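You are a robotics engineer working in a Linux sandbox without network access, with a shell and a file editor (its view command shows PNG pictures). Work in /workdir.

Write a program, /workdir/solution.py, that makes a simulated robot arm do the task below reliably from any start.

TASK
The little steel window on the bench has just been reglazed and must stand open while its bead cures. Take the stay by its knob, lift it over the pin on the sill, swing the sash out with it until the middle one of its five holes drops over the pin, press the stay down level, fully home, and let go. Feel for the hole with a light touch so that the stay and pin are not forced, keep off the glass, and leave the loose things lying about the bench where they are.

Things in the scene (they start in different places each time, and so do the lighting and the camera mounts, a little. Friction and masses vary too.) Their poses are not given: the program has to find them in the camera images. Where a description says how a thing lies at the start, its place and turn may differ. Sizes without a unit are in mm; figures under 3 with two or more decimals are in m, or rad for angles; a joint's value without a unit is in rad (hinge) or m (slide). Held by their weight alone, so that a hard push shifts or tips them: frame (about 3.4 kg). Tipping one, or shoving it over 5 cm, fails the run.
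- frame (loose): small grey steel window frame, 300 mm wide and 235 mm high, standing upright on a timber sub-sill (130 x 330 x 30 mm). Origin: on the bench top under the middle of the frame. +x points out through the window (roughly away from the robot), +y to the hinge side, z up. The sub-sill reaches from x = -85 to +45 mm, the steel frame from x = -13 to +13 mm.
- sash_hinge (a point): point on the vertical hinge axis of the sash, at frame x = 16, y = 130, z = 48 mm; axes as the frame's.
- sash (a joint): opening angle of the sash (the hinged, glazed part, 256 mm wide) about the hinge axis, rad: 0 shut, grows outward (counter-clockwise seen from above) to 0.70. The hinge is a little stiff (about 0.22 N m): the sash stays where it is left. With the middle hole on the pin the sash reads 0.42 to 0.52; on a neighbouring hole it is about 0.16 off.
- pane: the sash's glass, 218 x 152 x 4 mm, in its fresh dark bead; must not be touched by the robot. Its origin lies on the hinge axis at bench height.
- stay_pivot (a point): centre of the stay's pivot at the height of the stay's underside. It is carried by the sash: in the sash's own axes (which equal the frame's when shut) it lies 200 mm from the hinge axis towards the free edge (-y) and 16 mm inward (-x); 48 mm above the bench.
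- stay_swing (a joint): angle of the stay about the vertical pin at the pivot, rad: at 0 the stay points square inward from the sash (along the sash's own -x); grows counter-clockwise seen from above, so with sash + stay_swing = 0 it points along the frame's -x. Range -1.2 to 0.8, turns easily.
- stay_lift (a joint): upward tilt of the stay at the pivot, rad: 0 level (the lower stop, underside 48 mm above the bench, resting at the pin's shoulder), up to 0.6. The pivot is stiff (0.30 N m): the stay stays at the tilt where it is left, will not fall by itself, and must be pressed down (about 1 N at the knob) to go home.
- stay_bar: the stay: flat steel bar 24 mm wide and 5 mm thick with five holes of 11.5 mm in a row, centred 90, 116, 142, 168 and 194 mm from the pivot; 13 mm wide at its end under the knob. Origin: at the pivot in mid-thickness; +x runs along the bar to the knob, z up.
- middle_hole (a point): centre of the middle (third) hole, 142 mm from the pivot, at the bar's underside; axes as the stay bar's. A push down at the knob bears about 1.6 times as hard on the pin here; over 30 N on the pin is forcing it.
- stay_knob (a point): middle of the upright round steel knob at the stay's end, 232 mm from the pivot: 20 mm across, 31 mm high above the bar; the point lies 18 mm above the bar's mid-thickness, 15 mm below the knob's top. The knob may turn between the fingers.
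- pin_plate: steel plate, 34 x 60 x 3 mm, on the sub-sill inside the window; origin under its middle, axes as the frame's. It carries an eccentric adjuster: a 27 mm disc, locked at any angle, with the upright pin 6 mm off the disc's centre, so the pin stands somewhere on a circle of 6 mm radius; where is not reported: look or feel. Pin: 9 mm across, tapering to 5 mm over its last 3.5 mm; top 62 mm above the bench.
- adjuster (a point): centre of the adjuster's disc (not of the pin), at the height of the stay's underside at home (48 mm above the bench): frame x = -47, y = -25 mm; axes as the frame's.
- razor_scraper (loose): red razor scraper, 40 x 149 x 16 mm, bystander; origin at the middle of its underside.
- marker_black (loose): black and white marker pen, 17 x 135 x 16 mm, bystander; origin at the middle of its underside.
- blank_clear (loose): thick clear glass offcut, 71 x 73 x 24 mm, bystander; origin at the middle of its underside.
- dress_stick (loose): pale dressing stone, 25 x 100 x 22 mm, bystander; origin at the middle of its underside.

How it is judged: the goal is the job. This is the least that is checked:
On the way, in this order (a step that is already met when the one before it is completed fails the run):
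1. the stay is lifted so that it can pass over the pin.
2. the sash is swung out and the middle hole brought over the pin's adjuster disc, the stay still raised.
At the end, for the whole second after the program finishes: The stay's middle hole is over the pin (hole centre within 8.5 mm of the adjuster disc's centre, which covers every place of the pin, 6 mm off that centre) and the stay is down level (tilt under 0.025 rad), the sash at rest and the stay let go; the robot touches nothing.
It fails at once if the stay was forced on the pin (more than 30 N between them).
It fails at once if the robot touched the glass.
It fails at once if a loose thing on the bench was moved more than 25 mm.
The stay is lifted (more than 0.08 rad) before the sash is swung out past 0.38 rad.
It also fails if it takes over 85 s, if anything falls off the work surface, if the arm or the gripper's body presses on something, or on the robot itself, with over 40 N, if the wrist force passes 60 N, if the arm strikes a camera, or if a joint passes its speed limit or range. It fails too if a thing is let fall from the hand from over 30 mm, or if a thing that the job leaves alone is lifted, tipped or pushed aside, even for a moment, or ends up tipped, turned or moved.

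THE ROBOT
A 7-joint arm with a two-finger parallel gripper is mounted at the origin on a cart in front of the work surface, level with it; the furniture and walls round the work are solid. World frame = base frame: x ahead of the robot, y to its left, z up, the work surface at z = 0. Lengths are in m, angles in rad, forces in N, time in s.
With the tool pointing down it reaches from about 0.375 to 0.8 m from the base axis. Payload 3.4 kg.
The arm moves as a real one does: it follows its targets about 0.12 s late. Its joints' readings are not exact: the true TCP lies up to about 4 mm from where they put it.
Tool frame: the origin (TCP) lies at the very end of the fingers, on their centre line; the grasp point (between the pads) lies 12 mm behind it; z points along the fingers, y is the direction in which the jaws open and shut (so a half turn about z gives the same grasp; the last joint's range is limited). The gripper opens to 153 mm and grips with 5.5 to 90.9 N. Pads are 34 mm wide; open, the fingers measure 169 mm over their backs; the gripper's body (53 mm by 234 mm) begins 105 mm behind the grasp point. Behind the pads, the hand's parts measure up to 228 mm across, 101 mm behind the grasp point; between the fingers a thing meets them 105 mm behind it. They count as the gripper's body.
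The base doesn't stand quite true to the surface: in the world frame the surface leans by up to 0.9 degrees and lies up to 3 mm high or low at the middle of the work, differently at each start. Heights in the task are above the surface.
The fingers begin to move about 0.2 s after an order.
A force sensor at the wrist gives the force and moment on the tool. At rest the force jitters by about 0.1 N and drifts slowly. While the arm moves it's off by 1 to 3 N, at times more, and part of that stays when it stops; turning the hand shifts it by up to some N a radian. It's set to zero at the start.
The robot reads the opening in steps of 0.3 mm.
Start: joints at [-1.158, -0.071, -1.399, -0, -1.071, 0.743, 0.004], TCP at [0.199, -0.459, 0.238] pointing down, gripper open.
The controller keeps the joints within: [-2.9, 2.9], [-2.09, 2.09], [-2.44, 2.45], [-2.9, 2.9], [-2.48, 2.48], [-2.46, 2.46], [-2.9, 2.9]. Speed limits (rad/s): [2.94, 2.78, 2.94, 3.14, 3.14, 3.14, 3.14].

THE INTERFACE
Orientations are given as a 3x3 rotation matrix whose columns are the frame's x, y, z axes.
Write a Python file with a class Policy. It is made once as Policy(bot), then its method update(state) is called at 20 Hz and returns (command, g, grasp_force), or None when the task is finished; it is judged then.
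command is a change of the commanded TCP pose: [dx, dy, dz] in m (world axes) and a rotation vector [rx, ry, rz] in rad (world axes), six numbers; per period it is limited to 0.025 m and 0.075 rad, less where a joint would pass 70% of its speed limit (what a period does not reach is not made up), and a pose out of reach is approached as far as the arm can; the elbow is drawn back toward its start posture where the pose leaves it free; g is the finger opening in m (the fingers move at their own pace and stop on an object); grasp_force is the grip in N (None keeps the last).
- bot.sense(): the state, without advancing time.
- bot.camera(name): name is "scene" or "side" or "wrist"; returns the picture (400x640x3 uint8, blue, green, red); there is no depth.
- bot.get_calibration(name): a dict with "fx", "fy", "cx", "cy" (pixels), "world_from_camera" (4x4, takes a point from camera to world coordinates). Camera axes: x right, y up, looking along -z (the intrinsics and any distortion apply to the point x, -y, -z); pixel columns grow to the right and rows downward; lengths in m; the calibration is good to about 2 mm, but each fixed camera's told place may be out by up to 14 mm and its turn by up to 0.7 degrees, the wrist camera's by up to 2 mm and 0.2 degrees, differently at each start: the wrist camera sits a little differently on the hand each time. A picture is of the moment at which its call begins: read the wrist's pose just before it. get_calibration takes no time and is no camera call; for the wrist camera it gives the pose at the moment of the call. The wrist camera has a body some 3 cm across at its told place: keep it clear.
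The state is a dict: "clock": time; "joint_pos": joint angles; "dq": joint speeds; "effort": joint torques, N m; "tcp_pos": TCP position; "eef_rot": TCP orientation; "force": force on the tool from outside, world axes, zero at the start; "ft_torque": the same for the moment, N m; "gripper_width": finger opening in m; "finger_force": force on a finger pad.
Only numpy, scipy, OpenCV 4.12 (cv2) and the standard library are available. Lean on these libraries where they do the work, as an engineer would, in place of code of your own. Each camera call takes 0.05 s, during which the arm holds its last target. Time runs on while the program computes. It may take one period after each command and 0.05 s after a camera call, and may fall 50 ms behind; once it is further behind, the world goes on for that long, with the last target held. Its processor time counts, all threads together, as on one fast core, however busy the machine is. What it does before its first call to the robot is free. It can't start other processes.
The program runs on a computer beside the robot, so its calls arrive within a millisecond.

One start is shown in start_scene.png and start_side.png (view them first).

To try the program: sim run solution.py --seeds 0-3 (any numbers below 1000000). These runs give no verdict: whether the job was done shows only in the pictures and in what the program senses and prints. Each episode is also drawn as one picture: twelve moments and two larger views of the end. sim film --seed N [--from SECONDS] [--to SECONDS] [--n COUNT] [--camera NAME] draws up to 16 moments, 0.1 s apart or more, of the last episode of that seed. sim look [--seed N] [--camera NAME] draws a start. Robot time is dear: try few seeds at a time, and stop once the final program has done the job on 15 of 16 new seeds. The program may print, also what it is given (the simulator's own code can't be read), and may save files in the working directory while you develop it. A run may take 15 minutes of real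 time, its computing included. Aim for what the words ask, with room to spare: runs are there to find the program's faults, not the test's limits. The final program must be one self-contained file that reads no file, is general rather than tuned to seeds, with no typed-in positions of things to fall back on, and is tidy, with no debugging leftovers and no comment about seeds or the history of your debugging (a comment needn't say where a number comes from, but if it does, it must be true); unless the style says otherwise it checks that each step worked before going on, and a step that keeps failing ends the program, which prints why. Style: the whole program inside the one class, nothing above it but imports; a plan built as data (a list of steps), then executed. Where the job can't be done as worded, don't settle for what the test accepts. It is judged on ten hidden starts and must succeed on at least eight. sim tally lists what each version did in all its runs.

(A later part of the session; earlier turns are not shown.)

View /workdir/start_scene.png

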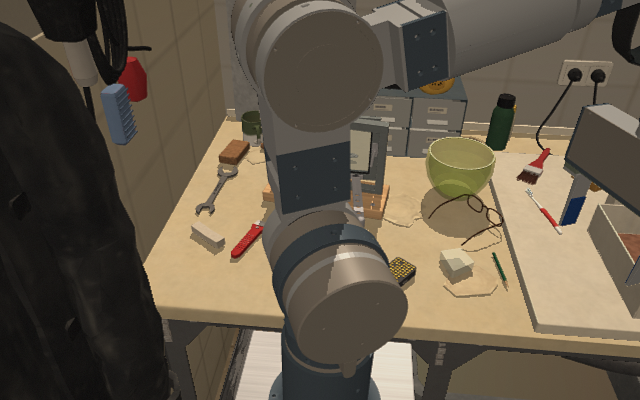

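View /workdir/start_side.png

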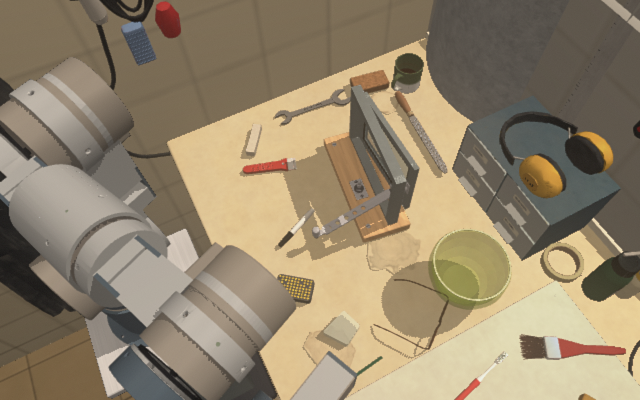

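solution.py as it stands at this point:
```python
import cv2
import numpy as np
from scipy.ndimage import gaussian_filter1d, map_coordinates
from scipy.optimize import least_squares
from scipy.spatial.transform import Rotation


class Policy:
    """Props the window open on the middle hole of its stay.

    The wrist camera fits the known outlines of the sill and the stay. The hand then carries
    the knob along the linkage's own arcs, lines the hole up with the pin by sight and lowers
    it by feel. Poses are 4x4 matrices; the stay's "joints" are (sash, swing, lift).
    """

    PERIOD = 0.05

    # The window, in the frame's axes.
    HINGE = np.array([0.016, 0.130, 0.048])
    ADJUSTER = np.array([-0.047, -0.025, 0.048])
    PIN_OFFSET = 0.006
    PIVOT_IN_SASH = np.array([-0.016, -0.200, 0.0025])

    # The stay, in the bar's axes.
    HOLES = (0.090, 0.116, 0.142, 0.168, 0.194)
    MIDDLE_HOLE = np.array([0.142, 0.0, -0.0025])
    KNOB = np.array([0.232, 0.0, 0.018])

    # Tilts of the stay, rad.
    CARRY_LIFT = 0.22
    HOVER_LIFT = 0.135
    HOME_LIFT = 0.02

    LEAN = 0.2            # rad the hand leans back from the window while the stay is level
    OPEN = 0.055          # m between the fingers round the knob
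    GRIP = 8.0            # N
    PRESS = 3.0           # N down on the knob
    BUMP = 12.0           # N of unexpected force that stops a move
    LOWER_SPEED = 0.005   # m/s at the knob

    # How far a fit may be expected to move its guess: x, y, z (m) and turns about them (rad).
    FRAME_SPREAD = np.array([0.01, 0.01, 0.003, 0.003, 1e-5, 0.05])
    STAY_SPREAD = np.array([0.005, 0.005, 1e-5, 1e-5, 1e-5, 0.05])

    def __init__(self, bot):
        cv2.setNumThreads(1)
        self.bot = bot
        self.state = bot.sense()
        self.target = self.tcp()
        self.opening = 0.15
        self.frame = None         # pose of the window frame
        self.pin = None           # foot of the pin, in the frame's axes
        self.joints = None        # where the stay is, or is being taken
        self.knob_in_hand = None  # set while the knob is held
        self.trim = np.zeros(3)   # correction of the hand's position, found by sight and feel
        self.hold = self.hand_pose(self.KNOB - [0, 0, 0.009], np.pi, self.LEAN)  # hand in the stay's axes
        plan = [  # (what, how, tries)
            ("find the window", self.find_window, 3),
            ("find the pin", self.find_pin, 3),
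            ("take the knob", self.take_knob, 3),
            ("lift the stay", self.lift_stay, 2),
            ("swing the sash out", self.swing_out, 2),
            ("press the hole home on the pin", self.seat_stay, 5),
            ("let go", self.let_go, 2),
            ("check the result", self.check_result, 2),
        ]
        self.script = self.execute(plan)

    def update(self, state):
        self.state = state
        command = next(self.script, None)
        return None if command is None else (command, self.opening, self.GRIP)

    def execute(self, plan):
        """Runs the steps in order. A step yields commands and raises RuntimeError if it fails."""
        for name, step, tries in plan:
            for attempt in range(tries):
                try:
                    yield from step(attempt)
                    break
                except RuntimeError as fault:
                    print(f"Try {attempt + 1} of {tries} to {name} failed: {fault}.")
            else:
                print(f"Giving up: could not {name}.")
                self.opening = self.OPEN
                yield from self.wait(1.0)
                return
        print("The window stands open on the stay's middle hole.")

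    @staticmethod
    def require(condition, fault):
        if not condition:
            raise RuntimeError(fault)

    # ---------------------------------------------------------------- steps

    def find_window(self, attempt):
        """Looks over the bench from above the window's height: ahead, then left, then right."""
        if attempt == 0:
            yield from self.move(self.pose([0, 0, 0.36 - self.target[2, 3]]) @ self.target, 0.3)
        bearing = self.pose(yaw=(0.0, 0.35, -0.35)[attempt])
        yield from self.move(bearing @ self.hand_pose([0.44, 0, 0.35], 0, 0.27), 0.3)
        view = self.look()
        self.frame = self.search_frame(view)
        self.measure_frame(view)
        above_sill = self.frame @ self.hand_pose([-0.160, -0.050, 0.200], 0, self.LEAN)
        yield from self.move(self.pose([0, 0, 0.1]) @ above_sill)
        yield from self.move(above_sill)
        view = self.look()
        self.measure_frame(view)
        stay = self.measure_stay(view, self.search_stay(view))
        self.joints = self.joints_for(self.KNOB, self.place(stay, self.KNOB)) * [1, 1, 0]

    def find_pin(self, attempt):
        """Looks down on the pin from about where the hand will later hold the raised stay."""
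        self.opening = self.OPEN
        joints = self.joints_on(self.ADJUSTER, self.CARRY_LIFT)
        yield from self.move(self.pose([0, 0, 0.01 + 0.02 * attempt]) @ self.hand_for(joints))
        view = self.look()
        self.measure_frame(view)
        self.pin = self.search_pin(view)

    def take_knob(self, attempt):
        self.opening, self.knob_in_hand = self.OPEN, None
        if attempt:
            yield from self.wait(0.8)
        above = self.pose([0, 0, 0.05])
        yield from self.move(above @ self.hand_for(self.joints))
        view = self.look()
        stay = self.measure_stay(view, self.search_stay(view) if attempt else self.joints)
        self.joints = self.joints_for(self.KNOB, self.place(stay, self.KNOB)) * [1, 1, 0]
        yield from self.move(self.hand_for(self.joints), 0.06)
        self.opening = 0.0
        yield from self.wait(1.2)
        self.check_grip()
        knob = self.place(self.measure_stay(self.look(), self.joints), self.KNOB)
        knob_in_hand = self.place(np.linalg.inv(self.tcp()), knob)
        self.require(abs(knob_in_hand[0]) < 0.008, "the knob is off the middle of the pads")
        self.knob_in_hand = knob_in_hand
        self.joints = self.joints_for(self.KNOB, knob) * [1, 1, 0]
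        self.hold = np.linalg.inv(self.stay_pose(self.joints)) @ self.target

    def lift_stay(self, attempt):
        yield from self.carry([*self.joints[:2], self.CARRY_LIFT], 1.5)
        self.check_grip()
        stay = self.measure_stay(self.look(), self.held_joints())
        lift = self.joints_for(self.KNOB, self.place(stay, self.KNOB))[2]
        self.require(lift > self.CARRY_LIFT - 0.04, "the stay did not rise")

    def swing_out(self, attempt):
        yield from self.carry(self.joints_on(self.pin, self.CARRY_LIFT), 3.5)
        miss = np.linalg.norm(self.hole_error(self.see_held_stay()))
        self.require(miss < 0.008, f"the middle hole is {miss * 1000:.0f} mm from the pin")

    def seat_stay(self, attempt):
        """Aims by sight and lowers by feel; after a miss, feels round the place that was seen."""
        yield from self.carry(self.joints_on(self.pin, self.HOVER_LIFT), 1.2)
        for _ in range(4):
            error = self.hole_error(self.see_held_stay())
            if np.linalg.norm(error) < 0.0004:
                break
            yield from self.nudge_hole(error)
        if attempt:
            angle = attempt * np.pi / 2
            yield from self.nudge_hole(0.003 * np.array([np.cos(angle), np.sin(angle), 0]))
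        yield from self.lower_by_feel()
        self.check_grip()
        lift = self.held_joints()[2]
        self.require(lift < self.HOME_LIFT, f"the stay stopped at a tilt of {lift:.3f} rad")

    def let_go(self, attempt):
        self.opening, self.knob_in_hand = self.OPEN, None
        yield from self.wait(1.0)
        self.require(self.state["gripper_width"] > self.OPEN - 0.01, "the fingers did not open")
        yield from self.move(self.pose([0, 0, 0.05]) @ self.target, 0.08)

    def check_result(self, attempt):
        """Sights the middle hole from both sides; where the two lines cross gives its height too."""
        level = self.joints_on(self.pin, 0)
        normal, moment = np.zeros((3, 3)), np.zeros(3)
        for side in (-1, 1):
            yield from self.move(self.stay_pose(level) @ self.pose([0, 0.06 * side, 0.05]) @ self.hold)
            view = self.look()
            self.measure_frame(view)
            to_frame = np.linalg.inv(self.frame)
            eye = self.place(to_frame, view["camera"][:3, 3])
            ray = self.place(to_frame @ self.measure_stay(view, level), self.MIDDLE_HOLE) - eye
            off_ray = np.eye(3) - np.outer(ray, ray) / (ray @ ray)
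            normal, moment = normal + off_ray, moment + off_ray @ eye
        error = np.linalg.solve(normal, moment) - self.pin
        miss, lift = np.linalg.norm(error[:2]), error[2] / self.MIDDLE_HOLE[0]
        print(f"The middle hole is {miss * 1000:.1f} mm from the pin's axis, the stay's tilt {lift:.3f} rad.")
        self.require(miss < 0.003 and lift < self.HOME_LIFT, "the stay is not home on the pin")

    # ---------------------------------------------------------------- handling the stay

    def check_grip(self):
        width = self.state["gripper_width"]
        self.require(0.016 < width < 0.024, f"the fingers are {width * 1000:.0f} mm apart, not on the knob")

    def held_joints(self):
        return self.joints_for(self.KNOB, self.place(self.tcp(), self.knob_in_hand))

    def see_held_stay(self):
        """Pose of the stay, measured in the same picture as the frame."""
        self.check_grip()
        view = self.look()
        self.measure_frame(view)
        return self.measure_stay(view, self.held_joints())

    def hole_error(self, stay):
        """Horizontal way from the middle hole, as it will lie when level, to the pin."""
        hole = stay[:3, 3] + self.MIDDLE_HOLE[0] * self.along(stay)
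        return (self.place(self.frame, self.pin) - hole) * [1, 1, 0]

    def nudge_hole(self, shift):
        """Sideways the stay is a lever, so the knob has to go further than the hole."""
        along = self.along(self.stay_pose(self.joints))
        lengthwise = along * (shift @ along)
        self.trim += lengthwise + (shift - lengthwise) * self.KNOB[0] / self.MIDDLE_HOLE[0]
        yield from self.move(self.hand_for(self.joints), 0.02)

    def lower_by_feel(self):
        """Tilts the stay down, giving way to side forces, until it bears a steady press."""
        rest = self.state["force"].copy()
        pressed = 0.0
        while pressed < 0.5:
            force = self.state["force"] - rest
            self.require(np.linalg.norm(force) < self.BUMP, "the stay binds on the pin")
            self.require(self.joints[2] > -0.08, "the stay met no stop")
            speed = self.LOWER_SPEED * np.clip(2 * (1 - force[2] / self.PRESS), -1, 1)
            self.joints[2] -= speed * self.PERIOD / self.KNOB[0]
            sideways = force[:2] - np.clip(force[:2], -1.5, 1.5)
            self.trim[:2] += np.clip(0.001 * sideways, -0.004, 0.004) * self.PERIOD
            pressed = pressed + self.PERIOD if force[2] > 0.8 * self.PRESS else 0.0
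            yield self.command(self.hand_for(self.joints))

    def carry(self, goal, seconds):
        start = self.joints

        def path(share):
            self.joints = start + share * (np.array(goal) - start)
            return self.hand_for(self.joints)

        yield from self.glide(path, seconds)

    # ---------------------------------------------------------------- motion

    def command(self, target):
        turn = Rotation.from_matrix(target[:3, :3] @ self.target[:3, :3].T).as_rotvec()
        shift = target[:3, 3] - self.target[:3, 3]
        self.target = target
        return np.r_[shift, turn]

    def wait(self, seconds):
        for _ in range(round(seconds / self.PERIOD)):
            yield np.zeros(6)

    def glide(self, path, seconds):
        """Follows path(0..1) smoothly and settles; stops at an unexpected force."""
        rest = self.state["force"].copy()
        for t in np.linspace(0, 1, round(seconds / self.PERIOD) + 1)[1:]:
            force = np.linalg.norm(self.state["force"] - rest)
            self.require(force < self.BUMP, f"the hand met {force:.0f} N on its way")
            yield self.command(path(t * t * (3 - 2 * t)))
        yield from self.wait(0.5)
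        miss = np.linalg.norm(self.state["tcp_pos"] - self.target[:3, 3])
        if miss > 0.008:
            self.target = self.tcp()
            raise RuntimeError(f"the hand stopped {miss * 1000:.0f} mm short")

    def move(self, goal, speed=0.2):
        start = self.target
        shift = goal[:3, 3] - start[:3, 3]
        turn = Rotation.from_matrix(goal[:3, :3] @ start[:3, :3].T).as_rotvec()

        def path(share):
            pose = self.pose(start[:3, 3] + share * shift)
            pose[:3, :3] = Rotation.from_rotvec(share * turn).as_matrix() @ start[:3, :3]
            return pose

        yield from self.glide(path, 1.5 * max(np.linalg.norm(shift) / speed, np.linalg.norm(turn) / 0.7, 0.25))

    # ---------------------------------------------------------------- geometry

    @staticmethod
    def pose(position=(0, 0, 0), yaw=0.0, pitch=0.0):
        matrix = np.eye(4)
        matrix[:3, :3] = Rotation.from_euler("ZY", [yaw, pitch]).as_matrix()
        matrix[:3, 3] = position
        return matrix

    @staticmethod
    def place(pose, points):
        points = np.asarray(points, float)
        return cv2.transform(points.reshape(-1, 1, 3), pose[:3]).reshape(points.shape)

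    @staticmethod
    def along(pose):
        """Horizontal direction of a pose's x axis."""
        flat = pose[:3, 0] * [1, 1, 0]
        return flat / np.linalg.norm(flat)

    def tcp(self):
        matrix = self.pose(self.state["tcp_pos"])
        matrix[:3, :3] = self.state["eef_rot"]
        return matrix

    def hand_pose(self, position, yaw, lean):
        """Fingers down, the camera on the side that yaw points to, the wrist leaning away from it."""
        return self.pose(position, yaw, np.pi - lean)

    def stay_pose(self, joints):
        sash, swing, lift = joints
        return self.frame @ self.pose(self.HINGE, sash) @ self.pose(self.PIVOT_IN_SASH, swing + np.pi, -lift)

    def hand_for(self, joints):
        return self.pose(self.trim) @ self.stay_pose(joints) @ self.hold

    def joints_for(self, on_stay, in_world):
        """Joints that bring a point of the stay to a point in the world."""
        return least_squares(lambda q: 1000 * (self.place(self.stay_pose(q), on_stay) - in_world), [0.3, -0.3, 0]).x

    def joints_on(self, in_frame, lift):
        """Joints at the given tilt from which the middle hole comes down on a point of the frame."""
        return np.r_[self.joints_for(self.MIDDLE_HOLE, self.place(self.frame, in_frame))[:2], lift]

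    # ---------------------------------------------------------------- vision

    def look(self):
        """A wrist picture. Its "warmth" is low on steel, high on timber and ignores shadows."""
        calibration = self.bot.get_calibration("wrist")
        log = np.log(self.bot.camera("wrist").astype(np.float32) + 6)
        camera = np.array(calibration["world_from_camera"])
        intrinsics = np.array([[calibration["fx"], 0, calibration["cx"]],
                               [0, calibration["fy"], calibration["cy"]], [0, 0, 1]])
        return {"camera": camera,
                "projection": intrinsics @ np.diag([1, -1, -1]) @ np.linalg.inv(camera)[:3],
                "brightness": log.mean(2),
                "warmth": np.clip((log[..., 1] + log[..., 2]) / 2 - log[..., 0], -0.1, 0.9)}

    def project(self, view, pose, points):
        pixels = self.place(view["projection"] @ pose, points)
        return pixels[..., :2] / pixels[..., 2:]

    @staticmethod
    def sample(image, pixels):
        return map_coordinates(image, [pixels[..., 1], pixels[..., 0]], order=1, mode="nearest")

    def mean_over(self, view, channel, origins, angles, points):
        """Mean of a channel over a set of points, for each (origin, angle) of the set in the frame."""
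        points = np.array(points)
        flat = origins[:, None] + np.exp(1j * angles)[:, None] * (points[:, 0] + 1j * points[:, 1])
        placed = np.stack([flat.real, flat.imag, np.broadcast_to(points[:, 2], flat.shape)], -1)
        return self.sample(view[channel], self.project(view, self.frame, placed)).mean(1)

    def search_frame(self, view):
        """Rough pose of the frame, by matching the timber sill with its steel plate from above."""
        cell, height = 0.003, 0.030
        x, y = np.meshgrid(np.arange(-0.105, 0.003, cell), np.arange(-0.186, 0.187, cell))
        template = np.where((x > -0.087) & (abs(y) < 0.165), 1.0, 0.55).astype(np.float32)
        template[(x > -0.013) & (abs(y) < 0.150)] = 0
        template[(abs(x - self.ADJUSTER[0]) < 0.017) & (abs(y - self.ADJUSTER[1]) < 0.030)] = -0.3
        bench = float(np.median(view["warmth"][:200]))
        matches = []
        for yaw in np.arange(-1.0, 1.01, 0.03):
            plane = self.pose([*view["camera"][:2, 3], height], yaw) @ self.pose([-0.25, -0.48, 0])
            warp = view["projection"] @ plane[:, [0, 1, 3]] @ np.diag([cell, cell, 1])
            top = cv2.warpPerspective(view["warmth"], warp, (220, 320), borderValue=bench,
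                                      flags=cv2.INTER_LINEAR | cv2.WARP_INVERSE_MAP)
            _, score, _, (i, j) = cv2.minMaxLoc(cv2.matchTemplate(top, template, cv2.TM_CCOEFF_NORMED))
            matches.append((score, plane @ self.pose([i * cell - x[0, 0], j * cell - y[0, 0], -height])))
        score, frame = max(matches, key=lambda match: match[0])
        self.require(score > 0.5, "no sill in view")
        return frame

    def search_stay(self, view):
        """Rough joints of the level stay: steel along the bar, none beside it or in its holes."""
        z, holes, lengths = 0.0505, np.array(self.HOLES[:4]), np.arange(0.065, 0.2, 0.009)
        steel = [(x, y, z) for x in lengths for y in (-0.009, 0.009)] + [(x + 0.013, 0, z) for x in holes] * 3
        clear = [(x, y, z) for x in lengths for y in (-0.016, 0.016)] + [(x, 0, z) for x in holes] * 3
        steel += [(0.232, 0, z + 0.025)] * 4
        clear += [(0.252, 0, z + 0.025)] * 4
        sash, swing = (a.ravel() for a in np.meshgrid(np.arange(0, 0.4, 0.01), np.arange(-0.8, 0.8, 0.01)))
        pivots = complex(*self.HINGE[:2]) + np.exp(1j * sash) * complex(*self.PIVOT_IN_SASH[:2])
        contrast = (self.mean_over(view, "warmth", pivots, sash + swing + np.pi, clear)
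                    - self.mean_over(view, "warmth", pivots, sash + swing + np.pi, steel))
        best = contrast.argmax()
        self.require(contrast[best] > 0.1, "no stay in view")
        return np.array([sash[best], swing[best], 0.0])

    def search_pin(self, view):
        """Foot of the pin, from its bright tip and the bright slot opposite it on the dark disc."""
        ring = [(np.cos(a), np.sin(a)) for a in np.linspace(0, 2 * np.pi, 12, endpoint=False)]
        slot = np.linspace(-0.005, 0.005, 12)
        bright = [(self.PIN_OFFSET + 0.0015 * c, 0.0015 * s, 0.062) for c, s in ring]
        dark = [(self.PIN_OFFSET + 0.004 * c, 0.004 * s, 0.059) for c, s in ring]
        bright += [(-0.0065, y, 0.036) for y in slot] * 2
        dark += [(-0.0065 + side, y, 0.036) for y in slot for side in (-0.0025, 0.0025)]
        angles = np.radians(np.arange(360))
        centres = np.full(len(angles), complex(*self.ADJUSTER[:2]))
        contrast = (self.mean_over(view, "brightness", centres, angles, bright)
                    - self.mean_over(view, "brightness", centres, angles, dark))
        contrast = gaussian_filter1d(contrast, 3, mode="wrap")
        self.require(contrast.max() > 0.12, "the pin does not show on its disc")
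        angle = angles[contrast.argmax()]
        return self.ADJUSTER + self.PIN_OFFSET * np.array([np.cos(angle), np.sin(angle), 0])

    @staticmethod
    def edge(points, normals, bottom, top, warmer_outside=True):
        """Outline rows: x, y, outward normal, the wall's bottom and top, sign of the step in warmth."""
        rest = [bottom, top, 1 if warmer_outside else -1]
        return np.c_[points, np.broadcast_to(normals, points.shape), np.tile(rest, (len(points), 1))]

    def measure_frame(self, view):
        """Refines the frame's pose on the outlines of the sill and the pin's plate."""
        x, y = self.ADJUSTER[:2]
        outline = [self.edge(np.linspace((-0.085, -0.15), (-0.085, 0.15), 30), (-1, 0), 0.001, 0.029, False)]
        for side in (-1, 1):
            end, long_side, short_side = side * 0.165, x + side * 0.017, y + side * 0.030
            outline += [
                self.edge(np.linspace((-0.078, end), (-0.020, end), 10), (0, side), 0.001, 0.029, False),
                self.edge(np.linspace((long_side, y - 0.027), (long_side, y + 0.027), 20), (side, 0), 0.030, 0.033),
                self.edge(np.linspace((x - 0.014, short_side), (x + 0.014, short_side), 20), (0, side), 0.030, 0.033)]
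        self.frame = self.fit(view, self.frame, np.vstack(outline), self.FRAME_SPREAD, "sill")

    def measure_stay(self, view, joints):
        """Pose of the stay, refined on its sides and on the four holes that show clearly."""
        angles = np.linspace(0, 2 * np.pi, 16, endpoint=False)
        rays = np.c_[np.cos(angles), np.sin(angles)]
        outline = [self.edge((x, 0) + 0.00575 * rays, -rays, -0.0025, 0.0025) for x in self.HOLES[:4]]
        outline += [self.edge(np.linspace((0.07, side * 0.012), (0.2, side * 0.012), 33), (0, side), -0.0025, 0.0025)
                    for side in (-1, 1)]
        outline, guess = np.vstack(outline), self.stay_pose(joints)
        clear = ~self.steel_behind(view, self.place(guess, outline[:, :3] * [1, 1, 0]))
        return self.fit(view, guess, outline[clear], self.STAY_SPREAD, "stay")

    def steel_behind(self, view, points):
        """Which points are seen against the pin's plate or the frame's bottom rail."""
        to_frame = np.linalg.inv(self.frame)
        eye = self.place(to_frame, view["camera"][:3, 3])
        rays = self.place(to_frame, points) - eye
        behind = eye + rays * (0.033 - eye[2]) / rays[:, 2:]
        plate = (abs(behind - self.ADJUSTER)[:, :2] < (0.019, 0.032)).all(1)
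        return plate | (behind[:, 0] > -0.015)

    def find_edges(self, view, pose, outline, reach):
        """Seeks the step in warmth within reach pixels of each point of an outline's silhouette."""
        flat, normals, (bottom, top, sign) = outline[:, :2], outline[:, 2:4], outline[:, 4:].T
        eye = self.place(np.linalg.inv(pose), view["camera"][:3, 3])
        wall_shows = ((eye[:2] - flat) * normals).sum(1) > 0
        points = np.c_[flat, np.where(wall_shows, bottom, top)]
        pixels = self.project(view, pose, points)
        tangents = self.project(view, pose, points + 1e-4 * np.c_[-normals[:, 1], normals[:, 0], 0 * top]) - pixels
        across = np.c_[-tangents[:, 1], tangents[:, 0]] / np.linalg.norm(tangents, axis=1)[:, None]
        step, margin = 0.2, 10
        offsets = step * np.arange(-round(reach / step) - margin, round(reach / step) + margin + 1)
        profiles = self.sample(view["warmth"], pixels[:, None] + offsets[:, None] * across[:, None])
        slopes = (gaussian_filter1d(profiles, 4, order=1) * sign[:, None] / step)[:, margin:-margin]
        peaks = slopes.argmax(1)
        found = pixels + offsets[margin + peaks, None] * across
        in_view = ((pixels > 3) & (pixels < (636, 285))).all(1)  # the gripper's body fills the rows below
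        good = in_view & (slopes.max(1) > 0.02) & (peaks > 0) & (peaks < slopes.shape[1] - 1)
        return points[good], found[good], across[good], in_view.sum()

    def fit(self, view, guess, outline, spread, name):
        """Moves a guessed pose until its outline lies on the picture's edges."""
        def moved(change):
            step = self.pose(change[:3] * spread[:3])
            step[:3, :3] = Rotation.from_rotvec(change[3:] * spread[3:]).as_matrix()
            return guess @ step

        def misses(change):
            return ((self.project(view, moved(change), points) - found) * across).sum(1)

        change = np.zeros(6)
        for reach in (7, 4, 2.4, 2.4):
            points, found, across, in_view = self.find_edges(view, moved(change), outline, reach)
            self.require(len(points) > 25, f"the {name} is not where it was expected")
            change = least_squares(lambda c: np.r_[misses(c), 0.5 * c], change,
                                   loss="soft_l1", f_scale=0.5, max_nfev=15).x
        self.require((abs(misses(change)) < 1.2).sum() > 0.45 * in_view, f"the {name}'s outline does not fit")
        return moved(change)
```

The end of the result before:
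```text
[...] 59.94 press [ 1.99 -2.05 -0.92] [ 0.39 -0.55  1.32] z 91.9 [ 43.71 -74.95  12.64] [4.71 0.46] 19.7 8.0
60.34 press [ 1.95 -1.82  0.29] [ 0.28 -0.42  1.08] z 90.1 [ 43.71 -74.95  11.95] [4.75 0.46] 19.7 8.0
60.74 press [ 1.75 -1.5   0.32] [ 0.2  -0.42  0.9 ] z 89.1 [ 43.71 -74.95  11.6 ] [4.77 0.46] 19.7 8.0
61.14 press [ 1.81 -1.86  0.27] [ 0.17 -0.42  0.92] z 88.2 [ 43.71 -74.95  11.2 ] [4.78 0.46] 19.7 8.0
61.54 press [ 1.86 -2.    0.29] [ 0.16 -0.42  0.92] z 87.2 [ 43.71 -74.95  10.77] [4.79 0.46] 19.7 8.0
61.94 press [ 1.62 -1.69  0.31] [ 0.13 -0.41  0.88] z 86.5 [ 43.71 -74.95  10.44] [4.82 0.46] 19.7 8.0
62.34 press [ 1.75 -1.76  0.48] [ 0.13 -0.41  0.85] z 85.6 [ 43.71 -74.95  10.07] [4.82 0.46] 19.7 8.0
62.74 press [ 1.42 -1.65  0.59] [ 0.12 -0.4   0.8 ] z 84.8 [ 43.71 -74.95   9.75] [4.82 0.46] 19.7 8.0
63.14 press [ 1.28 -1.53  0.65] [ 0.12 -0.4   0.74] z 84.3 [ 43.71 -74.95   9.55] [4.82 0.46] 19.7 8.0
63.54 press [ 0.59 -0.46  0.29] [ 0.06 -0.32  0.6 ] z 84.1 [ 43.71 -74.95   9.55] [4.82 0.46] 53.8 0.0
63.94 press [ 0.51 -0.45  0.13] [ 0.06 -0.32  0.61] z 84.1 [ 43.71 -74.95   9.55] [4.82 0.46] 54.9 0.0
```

```bash
cd /workdir; python3 - <<'E'
s=open('solution.py').read()
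s=s.replace('''        yield from self.carry(self.joints_on(self.pin, self.HOVER_LIFT), 1.2)
''','''        if attempt:  # come from above, so that the pivot's friction is not mistaken for a touch
            yield from self.carry([*self.joints[:2], self.CARRY_LIFT], 1.2)
        yield from self.carry(self.joints_on(self.pin, self.HOVER_LIFT), 1.2)
''').replace('''        for _ in range(4):
            error = self.hole_error(self.see_held_stay())
            if np.linalg.norm(error) < 0.0004:
                break
            yield from self.nudge_hole(error)
        if attempt:
            angle = attempt * np.pi / 2
            yield from self.nudge_hole(0.003 * np.array([np.cos(angle), np.sin(angle), 0]))
''','''        angle = attempt * np.pi / 2
        aside = np.array([np.cos(angle), np.sin(angle), 0]) * (0.003 if attempt else 0)
        for _ in range(3):
            error = self.hole_error(self.see_held_stay()) + aside
            if np.linalg.norm(error) < 0.0005:
                break
            yield from self.nudge_hole(error)
''').replace('''            pressed = pressed + self.PERIOD if force[2] > 0.8 * self.PRESS else 0.0
''','''            pressed += self.PERIOD * (force[2] > 0.8 * self.PRESS)
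''').replace("until it bears a steady press","until it has been pressed for a moment").replace("-1.5, 1.5)","-2.0, 2.0)")
open('solution.py','w').write(s)
E
cat solution.py tail.py > dev.py; cat >> dev.py <<'E'
    def search_pin(s,v): return super().search_pin(v)+[0,0.005,0]
E
sim run dev.py --seeds 4
```

```text
seed 4: ran (64.69 s, 0.29 s of it while the program computed)
  peaks (forces smoothed over 0.04 s; joint_speed as a share of its limit): {'wrist_N': 5.67, 'joint_speed': 0.32}
  printed:
      take the knob t 12.7 joints [0.171 0.045 0.   ] kih [-1.434 -0.437 -8.186] trim [0. 0. 0.] w 0.0197
       err swing  [ 0.816 -0.232]
       err press  [ 0.675 -0.151]
       err press  [-0.37  -0.126]
    Try 1 of 5 to press the hole home on the pin failed: the stay stopped at a tilt of 0.090 rad.
       err press  [ 0.037 -0.204]
       err press  [-0.524 -2.438]
       err press  [ 0.426 -2.936]
    Try 2 of 5 to press the hole home on the pin failed: the stay stopped at a tilt of 0.094 rad.
       err press  [ 1.648 -2.919]
       err press  [ 2.449 -0.09 ]
       err press  [2.815 0.109]
    Try 3 of 5 to press the hole home on the pin failed: the stay stopped at a tilt of 0.094 rad.
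       err press  [4.21 0.11]
       err press  [-1.354  1.67 ]
       err press  [0.104 3.209]
      press the hole home on the pin t 54.4 joints [ 0.446 -0.73  -0.033] kih [-1.434 -0.437 -8.186] trim [-1.964 -5.491  0.   ] w 0.0197
    The middle hole is 3.3 mm from the pin's axis, the stay's tilt 0.002 rad.
    Try 1 of 2 to check the result failed: the stay is not home on the pin.
    The middle hole is 3.3 mm from the pin's axis, the stay's tilt 0.002 rad.
    Try 2 of 2 to check the result failed: the stay is not home on the pin.
    Giving up: could not check the result.
      frame [ 0.665 -0.031  0.002] yaw -0.26 pin deg 100
      fitq i91 i95 t100 i98 t98 t95 t99 i81 t100 i82 t100 i81 t98 i81 t98 i80 t100 i80 t98 i82 t96 i82 t96 i82 t98 i81 t98 i83 t100 i81 t100 i82 t100 i75 t96 i82 t100 i75 t96
seed 4 drawn, picture: /workdir/pics/film_13_4.png
1 run
```

```bash
cd /workdir; python3 - <<'E'
s=open('solution.py').read()
a=s.index("        error = np.linalg.solve(normal"); b=s.index("    # ---------------------------------------------------------------- handling")
s=s[:a]+'''        hole = np.linalg.solve(normal, moment) - self.ADJUSTER
        radius, lift = np.linalg.norm(hole[:2]), hole[2] / self.MIDDLE_HOLE[0]
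        print(f"The middle hole is {radius * 1000:.1f} mm from the disc's centre, the stay's tilt {lift:.3f} rad.")
        self.require(abs(radius - self.PIN_OFFSET) < 0.0025, "the middle hole is not on the pin")
        self.require(lift < self.HOME_LIFT, "the stay is not level")

'''+s[b:]
s=s.replace('("check the result", self','("confirm that the stay is home", self')
open('solution.py','w').write(s)
E
sim run solution.py --seeds 100-107
```

```text
seed 100: ran (37.13 s, 0.53 s of it while the program computed)
  peaks (forces smoothed over 0.04 s; joint_speed as a share of its limit): {'wrist_N': 3.75, 'joint_speed': 0.29}
  printed:
    The middle hole is 6.2 mm from the disc's centre, the stay's tilt 0.002 rad.
    The window stands open on the stay's middle hole.
seed 101: ran (36.34 s, 0.54 s of it while the program computed)
  peaks (forces smoothed over 0.04 s; joint_speed as a share of its limit): {'wrist_N': 3.87, 'joint_speed': 0.4}
  printed:
    The middle hole is 5.8 mm from the disc's centre, the stay's tilt 0.006 rad.
    The window stands open on the stay's middle hole.
seed 102: ran (35.2 s, 0.3 s of it while the program computed)
  peaks (forces smoothed over 0.04 s; joint_speed as a share of its limit): {'wrist_N': 3.49, 'joint_speed': 0.4}
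  printed:
    The middle hole is 6.7 mm from the disc's centre, the stay's tilt 0.004 rad.
    The window stands open on the stay's middle hole.
seed 103: ran (35.31 s, 0.51 s of it while the program computed)
  peaks (forces smoothed over 0.04 s; joint_speed as a share of its limit): {'wrist_N': 3.69, 'joint_speed': 0.33}
  printed:
    The middle hole is 5.7 mm from the disc's centre, the stay's tilt 0.001 rad.
    The window stands open on the stay's middle hole.
seed 104: ran (35.88 s, 0.53 s of it while the program computed)
  peaks (forces smoothed over 0.04 s; joint_speed as a share of its limit): {'wrist_N': 3.94, 'joint_speed': 0.35}
  printed:
    The middle hole is 6.0 mm from the disc's centre, the stay's tilt 0.001 rad.
    The window stands open on the stay's middle hole.
seed 105: ran (36.33 s, 0.78 s of it while the program computed)
  peaks (forces smoothed over 0.04 s; joint_speed as a share of its limit): {'wrist_N': 3.5, 'joint_speed': 0.34}
  printed:
    The middle hole is 6.1 mm from the disc's centre, the stay's tilt 0.000 rad.
    The window stands open on the stay's middle hole.
seed 106: ran (36.87 s, 0.77 s of it while the program computed)
  peaks (forces smoothed over 0.04 s; joint_speed as a share of its limit): {'wrist_N': 3.76, 'joint_speed': 0.38}
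  printed:
    The middle hole is 6.1 mm from the disc's centre, the stay's tilt 0.004 rad.
    The window stands open on the stay's middle hole.
seed 107: ran (36.53 s, 0.53 s of it while the program computed)
  peaks (forces smoothed over 0.04 s; joint_speed as a share of its limit): {'wrist_N': 3.34, 'joint_speed': 0.38}
  printed:
    The middle hole is 5.8 mm from the disc's centre, the stay's tilt 0.004 rad.
    The window stands open on the stay's middle hole.
seed 100 drawn, picture: /workdir/pics/film_21_100.png
seed 101 drawn, picture: /workdir/pics/film_21_101.png
seed 102 drawn, picture: /workdir/pics/film_21_102.png
seed 103 drawn, picture: /workdir/pics/film_21_103.png
seed 104 drawn, picture: /workdir/pics/film_21_104.png
seed 105 drawn, picture: /workdir/pics/film_21_105.png
seed 106 drawn, picture: /workdir/pics/film_21_106.png
seed 107 drawn, picture: /workdir/pics/film_21_107.png
8 run
```

```bash
cd /workdir; sim run solution.py --seeds 108-115 | grep -v drawn; python3 -c "
import cv2,glob,numpy as np
ims=[]
for s in range(100,116):
    im=cv2.imread(glob.glob(f'pics/film_*_{s}.png')[0]); a=np.hstack([im[675:975,50:350],im[750:1050,780:1130]]).copy(); cv2.putText(a,str(s),(5,290),0,.7,(0,0,255),2); ims.append(a)
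ims+=[0*ims[0]]*2
cv2.imwrite('m.png',np.vstack([np.hstack(ims[i:i+3]) for i in range(0,18,3)]))"; sim tally; sed -n 1,215p solution.py
```

View /workdir/m.png

```text
seed 108: ran (36.17 s, 0.47 s of it while the program computed)
  peaks (forces smoothed over 0.04 s; joint_speed as a share of its limit): {'wrist_N': 3.33, 'joint_speed': 0.36}
  printed:
    The middle hole is 6.2 mm from the disc's centre, the stay's tilt 0.001 rad.
    The window stands open on the stay's middle hole.
seed 109: ran (35.43 s, 0.48 s of it while the program computed)
  peaks (forces smoothed over 0.04 s; joint_speed as a share of its limit): {'wrist_N': 3.55, 'joint_speed': 0.32}
  printed:
    The middle hole is 6.3 mm from the disc's centre, the stay's tilt -0.000 rad.
    The window stands open on the stay's middle hole.
seed 110: ran (35.1 s, 0.5 s of it while the program computed)
  peaks (forces smoothed over 0.04 s; joint_speed as a share of its limit): {'wrist_N': 3.58, 'joint_speed': 0.37}
  printed:
    The middle hole is 5.8 mm from the disc's centre, the stay's tilt 0.003 rad.
    The window stands open on the stay's middle hole.
seed 111: ran (35.25 s, 0.2 s of it while the program computed)
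  peaks (forces smoothed over 0.04 s; joint_speed as a share of its limit): {'wrist_N': 3.9, 'joint_speed': 0.38}
  printed:
    The middle hole is 6.2 mm from the disc's centre, the stay's tilt 0.003 rad.
    The window stands open on the stay's middle hole.
seed 112: ran (36.06 s, 0.26 s of it while the program computed)
  peaks (forces smoothed over 0.04 s; joint_speed as a share of its limit): {'wrist_N': 3.37, 'joint_speed': 0.38}
  printed:
    The middle hole is 6.4 mm from the disc's centre, the stay's tilt 0.004 rad.
    The window stands open on the stay's middle hole.
seed 113: ran (36.19 s, 0.24 s of it while the program computed)
  peaks (forces smoothed over 0.04 s; joint_speed as a share of its limit): {'wrist_N': 3.46, 'joint_speed': 0.35}
  printed:
    The middle hole is 5.9 mm from the disc's centre, the stay's tilt 0.003 rad.
    The window stands open on the stay's middle hole.
seed 114: ran (35.56 s, 0.61 s of it while the program computed)
  peaks (forces smoothed over 0.04 s; joint_speed as a share of its limit): {'wrist_N': 3.59, 'joint_speed': 0.4}
  printed:
    The middle hole is 6.4 mm from the disc's centre, the stay's tilt 0.001 rad.
    The window stands open on the stay's middle hole.
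seed 115: ran (36.54 s, 0.49 s of it while the program computed)
  peaks (forces smoothed over 0.04 s; joint_speed as a share of its limit): {'wrist_N': 3.16, 'joint_speed': 0.31}
  printed:
    The middle hole is 6.3 mm from the disc's centre, the stay's tilt 0.000 rad.
    The window stands open on the stay's middle hole.
8 run
version 1, probe0.py: 1 runs, on seeds 1; peak wrist force 0 N, highest fall 0 mm, largest shift of a thing to be left alone 0 mm
version 2, probe1.py: 1 runs, on seeds 2; peak wrist force 2 N, highest fall 0 mm, largest shift of a thing to be left alone 0 mm
version 3, dev.py: 3 runs, on seeds 9-10,13; peak wrist force 2 N, highest fall 0 mm, largest shift of a thing to be left alone 0 mm
version 4, dev.py: 1 runs, on seeds 10; peak wrist force 3 N, highest fall 0 mm, largest shift of a thing to be left alone 0 mm
version 5, dev.py: 1 runs, on seeds 10; peak wrist force 4 N, highest fall 0 mm, largest shift of a thing to be left alone 0 mm
version 6, dev.py: 4 runs, on seeds 5,9,12-13; peak wrist force 4 N, highest fall 0 mm, largest shift of a thing to be left alone 0 mm
version 7, dev.py: 1 runs, on seeds 4; peak wrist force 5 N, highest fall 0 mm, largest shift of a thing to be left alone 0 mm
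version 8, dev.py: 1 runs, on seeds 4; peak wrist force 6 N, highest fall 0 mm, largest shift of a thing to be left alone 0 mm
version 9, solution.py as it stands: 16 runs, on seeds 100-115; peak wrist force 4 N, highest fall 0 mm, largest shift of a thing to be left alone 0 mm
import cv2
import numpy as np
from scipy.ndimage import gaussian_filter1d, map_coordinates
from scipy.optimize import least_squares
from scipy.spatial.transform import Rotation


class Policy:
    """Props the window open on the middle hole of its stay.

    The wrist camera fits the known outlines of the sill and the stay. The hand then carries
    the knob along the linkage's own arcs, lines the hole up with the pin by sight and lowers
    it by feel. Poses are 4x4 matrices; the stay's "joints" are (sash, swing, lift).
    """

    PERIOD = 0.05

    # The window, in the frame's axes.
    HINGE = np.array([0.016, 0.130, 0.048])
    ADJUSTER = np.array([-0.047, -0.025, 0.048])
    PIN_OFFSET = 0.006
    PIVOT_IN_SASH = np.array([-0.016, -0.200, 0.0025])

    # The stay, in the bar's axes.
    HOLES = (0.090, 0.116, 0.142, 0.168, 0.194)
    MIDDLE_HOLE = np.array([0.142, 0.0, -0.0025])
    KNOB = np.array([0.232, 0.0, 0.018])

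    # Tilts of the stay, rad.
    CARRY_LIFT = 0.22
    HOVER_LIFT = 0.135
    HOME_LIFT = 0.02

    LEAN = 0.2            # rad the hand leans back from the window while the stay is level
    OPEN = 0.055          # m between the fingers round the knob
    GRIP = 8.0            # N
    PRESS = 3.0           # N down on the knob
    BUMP = 12.0           # N of unexpected force that stops a move
    LOWER_SPEED = 0.005   # m/s at the knob

    # How far a fit may be expected to move its guess: x, y, z (m) and turns about them (rad).
    FRAME_SPREAD = np.array([0.01, 0.01, 0.003, 0.003, 1e-5, 0.05])
    STAY_SPREAD = np.array([0.005, 0.005, 1e-5, 1e-5, 1e-5, 0.05])

    def __init__(self, bot):
        cv2.setNumThreads(1)
        self.bot = bot
        self.state = bot.sense()
        self.target = self.tcp()
        self.opening = 0.15
        self.frame = None         # pose of the window frame
        self.pin = None           # foot of the pin, in the frame's axes
        self.joints = None        # where the stay is, or is being taken
        self.knob_in_hand = None  # set while the knob is held
        self.trim = np.zeros(3)   # correction of the hand's position, found by sight and feel
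        self.hold = self.hand_pose(self.KNOB - [0, 0, 0.009], np.pi, self.LEAN)  # hand in the stay's axes
        plan = [  # (what, how, tries)
            ("find the window", self.find_window, 3),
            ("find the pin", self.find_pin, 3),
            ("take the knob", self.take_knob, 3),
            ("lift the stay", self.lift_stay, 2),
            ("swing the sash out", self.swing_out, 2),
            ("press the hole home on the pin", self.seat_stay, 5),
            ("let go", self.let_go, 2),
            ("confirm that the stay is home", self.check_result, 2),
        ]
        self.script = self.execute(plan)

    def update(self, state):
        self.state = state
        command = next(self.script, None)
        return None if command is None else (command, self.opening, self.GRIP)

    def execute(self, plan):
        """Runs the steps in order. A step yields commands and raises RuntimeError if it fails."""
        for name, step, tries in plan:
            for attempt in range(tries):
                try:
                    yield from step(attempt)
                    break
                except RuntimeError as fault:
                    print(f"Try {attempt + 1} of {tries} to {name} failed: {fault}.")
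            else:
                print(f"Giving up: could not {name}.")
                self.opening = self.OPEN
                yield from self.wait(1.0)
                return
        print("The window stands open on the stay's middle hole.")

    @staticmethod
    def require(condition, fault):
        if not condition:
            raise RuntimeError(fault)

    # ---------------------------------------------------------------- steps

    def find_window(self, attempt):
        """Looks over the bench from above the window's height: ahead, then left, then right."""
        if attempt == 0:
            yield from self.move(self.pose([0, 0, 0.36 - self.target[2, 3]]) @ self.target, 0.3)
        bearing = self.pose(yaw=(0.0, 0.35, -0.35)[attempt])
        yield from self.move(bearing @ self.hand_pose([0.44, 0, 0.35], 0, 0.27), 0.3)
        view = self.look()
        self.frame = self.search_frame(view)
        self.measure_frame(view)
        above_sill = self.frame @ self.hand_pose([-0.160, -0.050, 0.200], 0, self.LEAN)
        yield from self.move(self.pose([0, 0, 0.1]) @ above_sill)
        yield from self.move(above_sill)
        view = self.look()
        self.measure_frame(view)
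        stay = self.measure_stay(view, self.search_stay(view))
        self.joints = self.joints_for(self.KNOB, self.place(stay, self.KNOB)) * [1, 1, 0]

    def find_pin(self, attempt):
        """Looks down on the pin from about where the hand will later hold the raised stay."""
        self.opening = self.OPEN
        joints = self.joints_on(self.ADJUSTER, self.CARRY_LIFT)
        yield from self.move(self.pose([0, 0, 0.01 + 0.02 * attempt]) @ self.hand_for(joints))
        view = self.look()
        self.measure_frame(view)
        self.pin = self.search_pin(view)

    def take_knob(self, attempt):
        self.opening, self.knob_in_hand = self.OPEN, None
        if attempt:
            yield from self.wait(0.8)
        above = self.pose([0, 0, 0.05])
        yield from self.move(above @ self.hand_for(self.joints))
        view = self.look()
        stay = self.measure_stay(view, self.search_stay(view) if attempt else self.joints)
        self.joints = self.joints_for(self.KNOB, self.place(stay, self.KNOB)) * [1, 1, 0]
        yield from self.move(self.hand_for(self.joints), 0.06)
        self.opening = 0.0
        yield from self.wait(1.2)
        self.check_grip()
        knob = self.place(self.measure_stay(self.look(), self.joints), self.KNOB)
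        knob_in_hand = self.place(np.linalg.inv(self.tcp()), knob)
        self.require(abs(knob_in_hand[0]) < 0.008, "the knob is off the middle of the pads")
        self.knob_in_hand = knob_in_hand
        self.joints = self.joints_for(self.KNOB, knob) * [1, 1, 0]
        self.hold = np.linalg.inv(self.stay_pose(self.joints)) @ self.target

    def lift_stay(self, attempt):
        yield from self.carry([*self.joints[:2], self.CARRY_LIFT], 1.5)
        self.check_grip()
        stay = self.measure_stay(self.look(), self.held_joints())
        lift = self.joints_for(self.KNOB, self.place(stay, self.KNOB))[2]
        self.require(lift > self.CARRY_LIFT - 0.04, "the stay did not rise")

    def swing_out(self, attempt):
        yield from self.carry(self.joints_on(self.pin, self.CARRY_LIFT), 3.5)
        miss = np.linalg.norm(self.hole_error(self.see_held_stay()))
        self.require(miss < 0.008, f"the middle hole is {miss * 1000:.0f} mm from the pin")

    def seat_stay(self, attempt):
        """Aims by sight and lowers by feel; after a miss, feels round the place that was seen."""
        if attempt:  # come from above, so that the pivot's friction is not mistaken for a touch
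            yield from self.carry([*self.joints[:2], self.CARRY_LIFT], 1.2)
        yield from self.carry(self.joints_on(self.pin, self.HOVER_LIFT), 1.2)
        angle = attempt * np.pi / 2
        aside = np.array([np.cos(angle), np.sin(angle), 0]) * (0.003 if attempt else 0)
        for _ in range(3):
            error = self.hole_error(self.see_held_stay()) + aside
            if np.linalg.norm(error) < 0.0005:
                break
            yield from self.nudge_hole(error)
        yield from self.lower_by_feel()
        self.check_grip()
        lift = self.held_joints()[2]
        self.require(lift < self.HOME_LIFT, f"the stay stopped at a tilt of {lift:.3f} rad")

    def let_go(self, attempt):
        self.opening, self.knob_in_hand = self.OPEN, None
        yield from self.wait(1.0)
        self.require(self.state["gripper_width"] > self.OPEN - 0.01, "the fingers did not open")
        yield from self.move(self.pose([0, 0, 0.05]) @ self.target, 0.08)

    def check_result(self, attempt):
        """Sights the middle hole from both sides; where the two lines cross gives its height too."""
        level = self.joints_on(self.pin, 0)
        normal, moment = np.zeros((3, 3)), np.zeros(3)
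        for side in (-1, 1):
            yield from self.move(self.stay_pose(level) @ self.pose([0, 0.06 * side, 0.05]) @ self.hold)
            view = self.look()
            self.measure_frame(view)
            to_frame = np.linalg.inv(self.frame)
            eye = self.place(to_frame, view["camera"][:3, 3])
            ray = self.place(to_frame @ self.measure_stay(view, level), self.MIDDLE_HOLE) - eye
            off_ray = np.eye(3) - np.outer(ray, ray) / (ray @ ray)
            normal, moment = normal + off_ray, moment + off_ray @ eye
        hole = np.linalg.solve(normal, moment) - self.ADJUSTER
        radius, lift = np.linalg.norm(hole[:2]), hole[2] / self.MIDDLE_HOLE[0]
        print(f"The middle hole is {radius * 1000:.1f} mm from the disc's centre, the stay's tilt {lift:.3f} rad.")
        self.require(abs(radius - self.PIN_OFFSET) < 0.0025, "the middle hole is not on the pin")
        self.require(lift < self.HOME_LIFT, "the stay is not level")

    # ---------------------------------------------------------------- handling the stay

    def check_grip(self):
        width = self.state["gripper_width"]
        self.require(0.016 < width < 0.024, f"the fingers are {width * 1000:.0f} mm apart, not on the knob")

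    def held_joints(self):
        return self.joints_for(self.KNOB, self.place(self.tcp(), self.knob_in_hand))

    def see_held_stay(self):
        """Pose of the stay, measured in the same picture as the frame."""
        self.check_grip()
        view = self.look()
        self.measure_frame(view)
        return self.measure_stay(view, self.held_joints())

    def hole_error(self, stay):
        """Horizontal way from the middle hole, as it will lie when level, to the pin."""
        hole = stay[:3, 3] + self.MIDDLE_HOLE[0] * self.along(stay)
```

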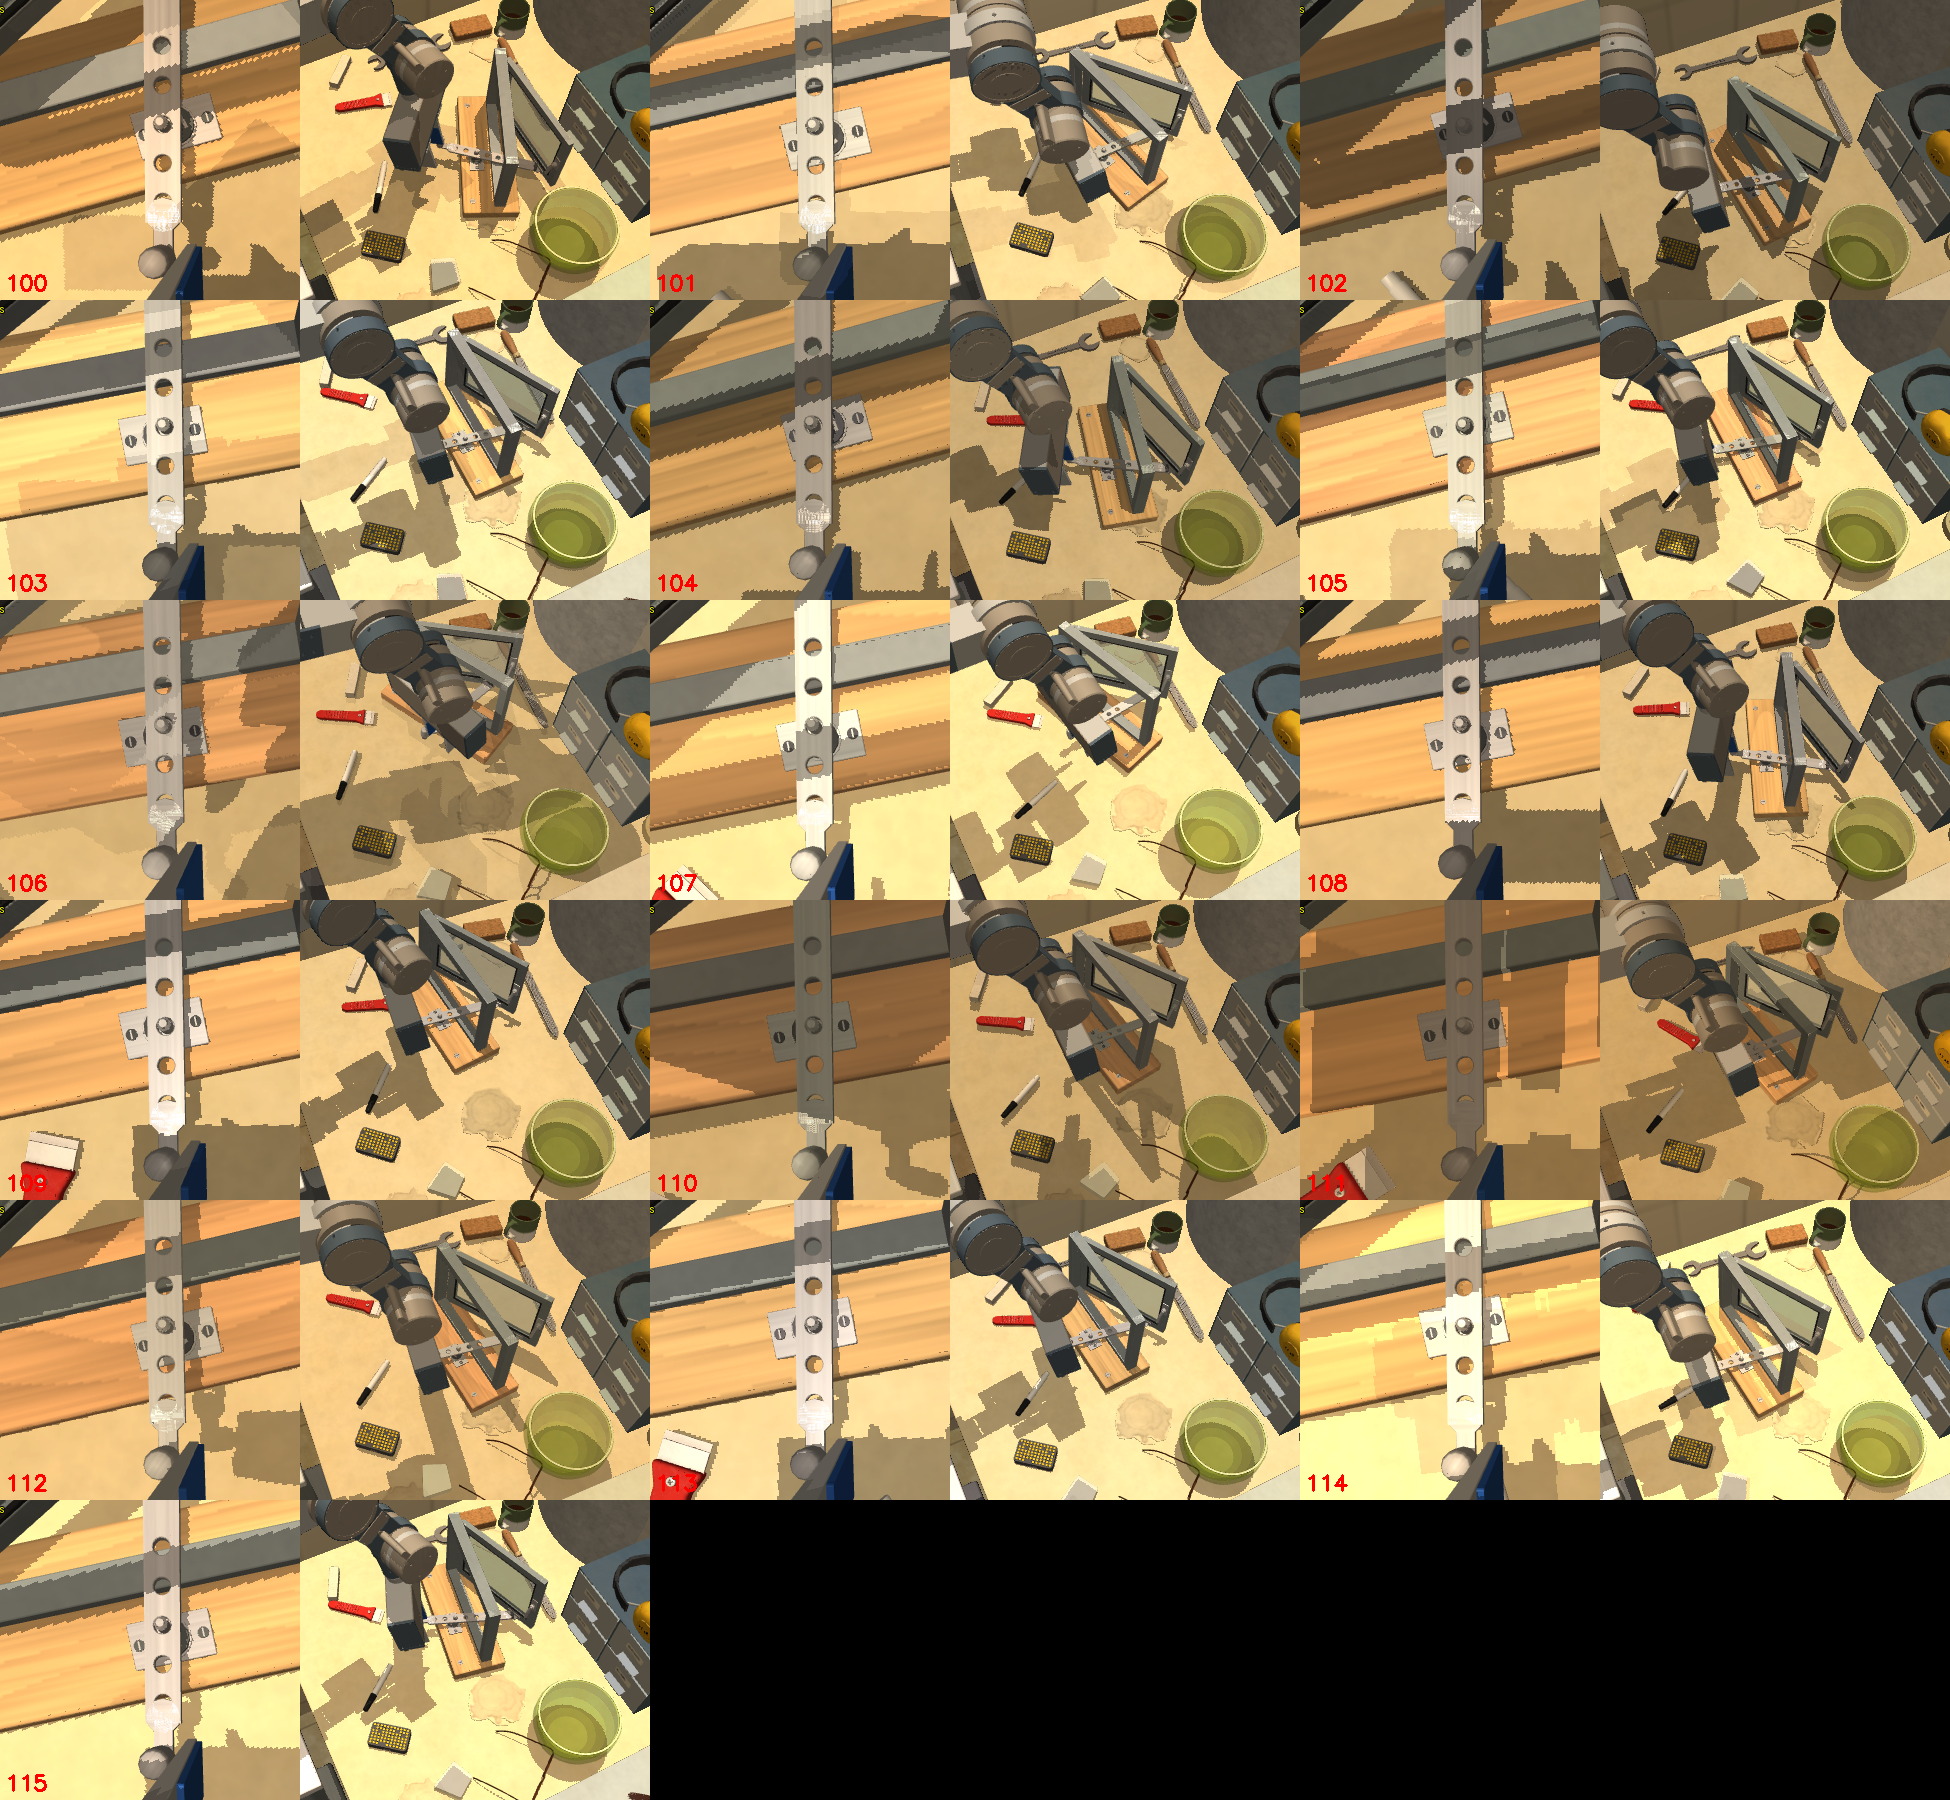

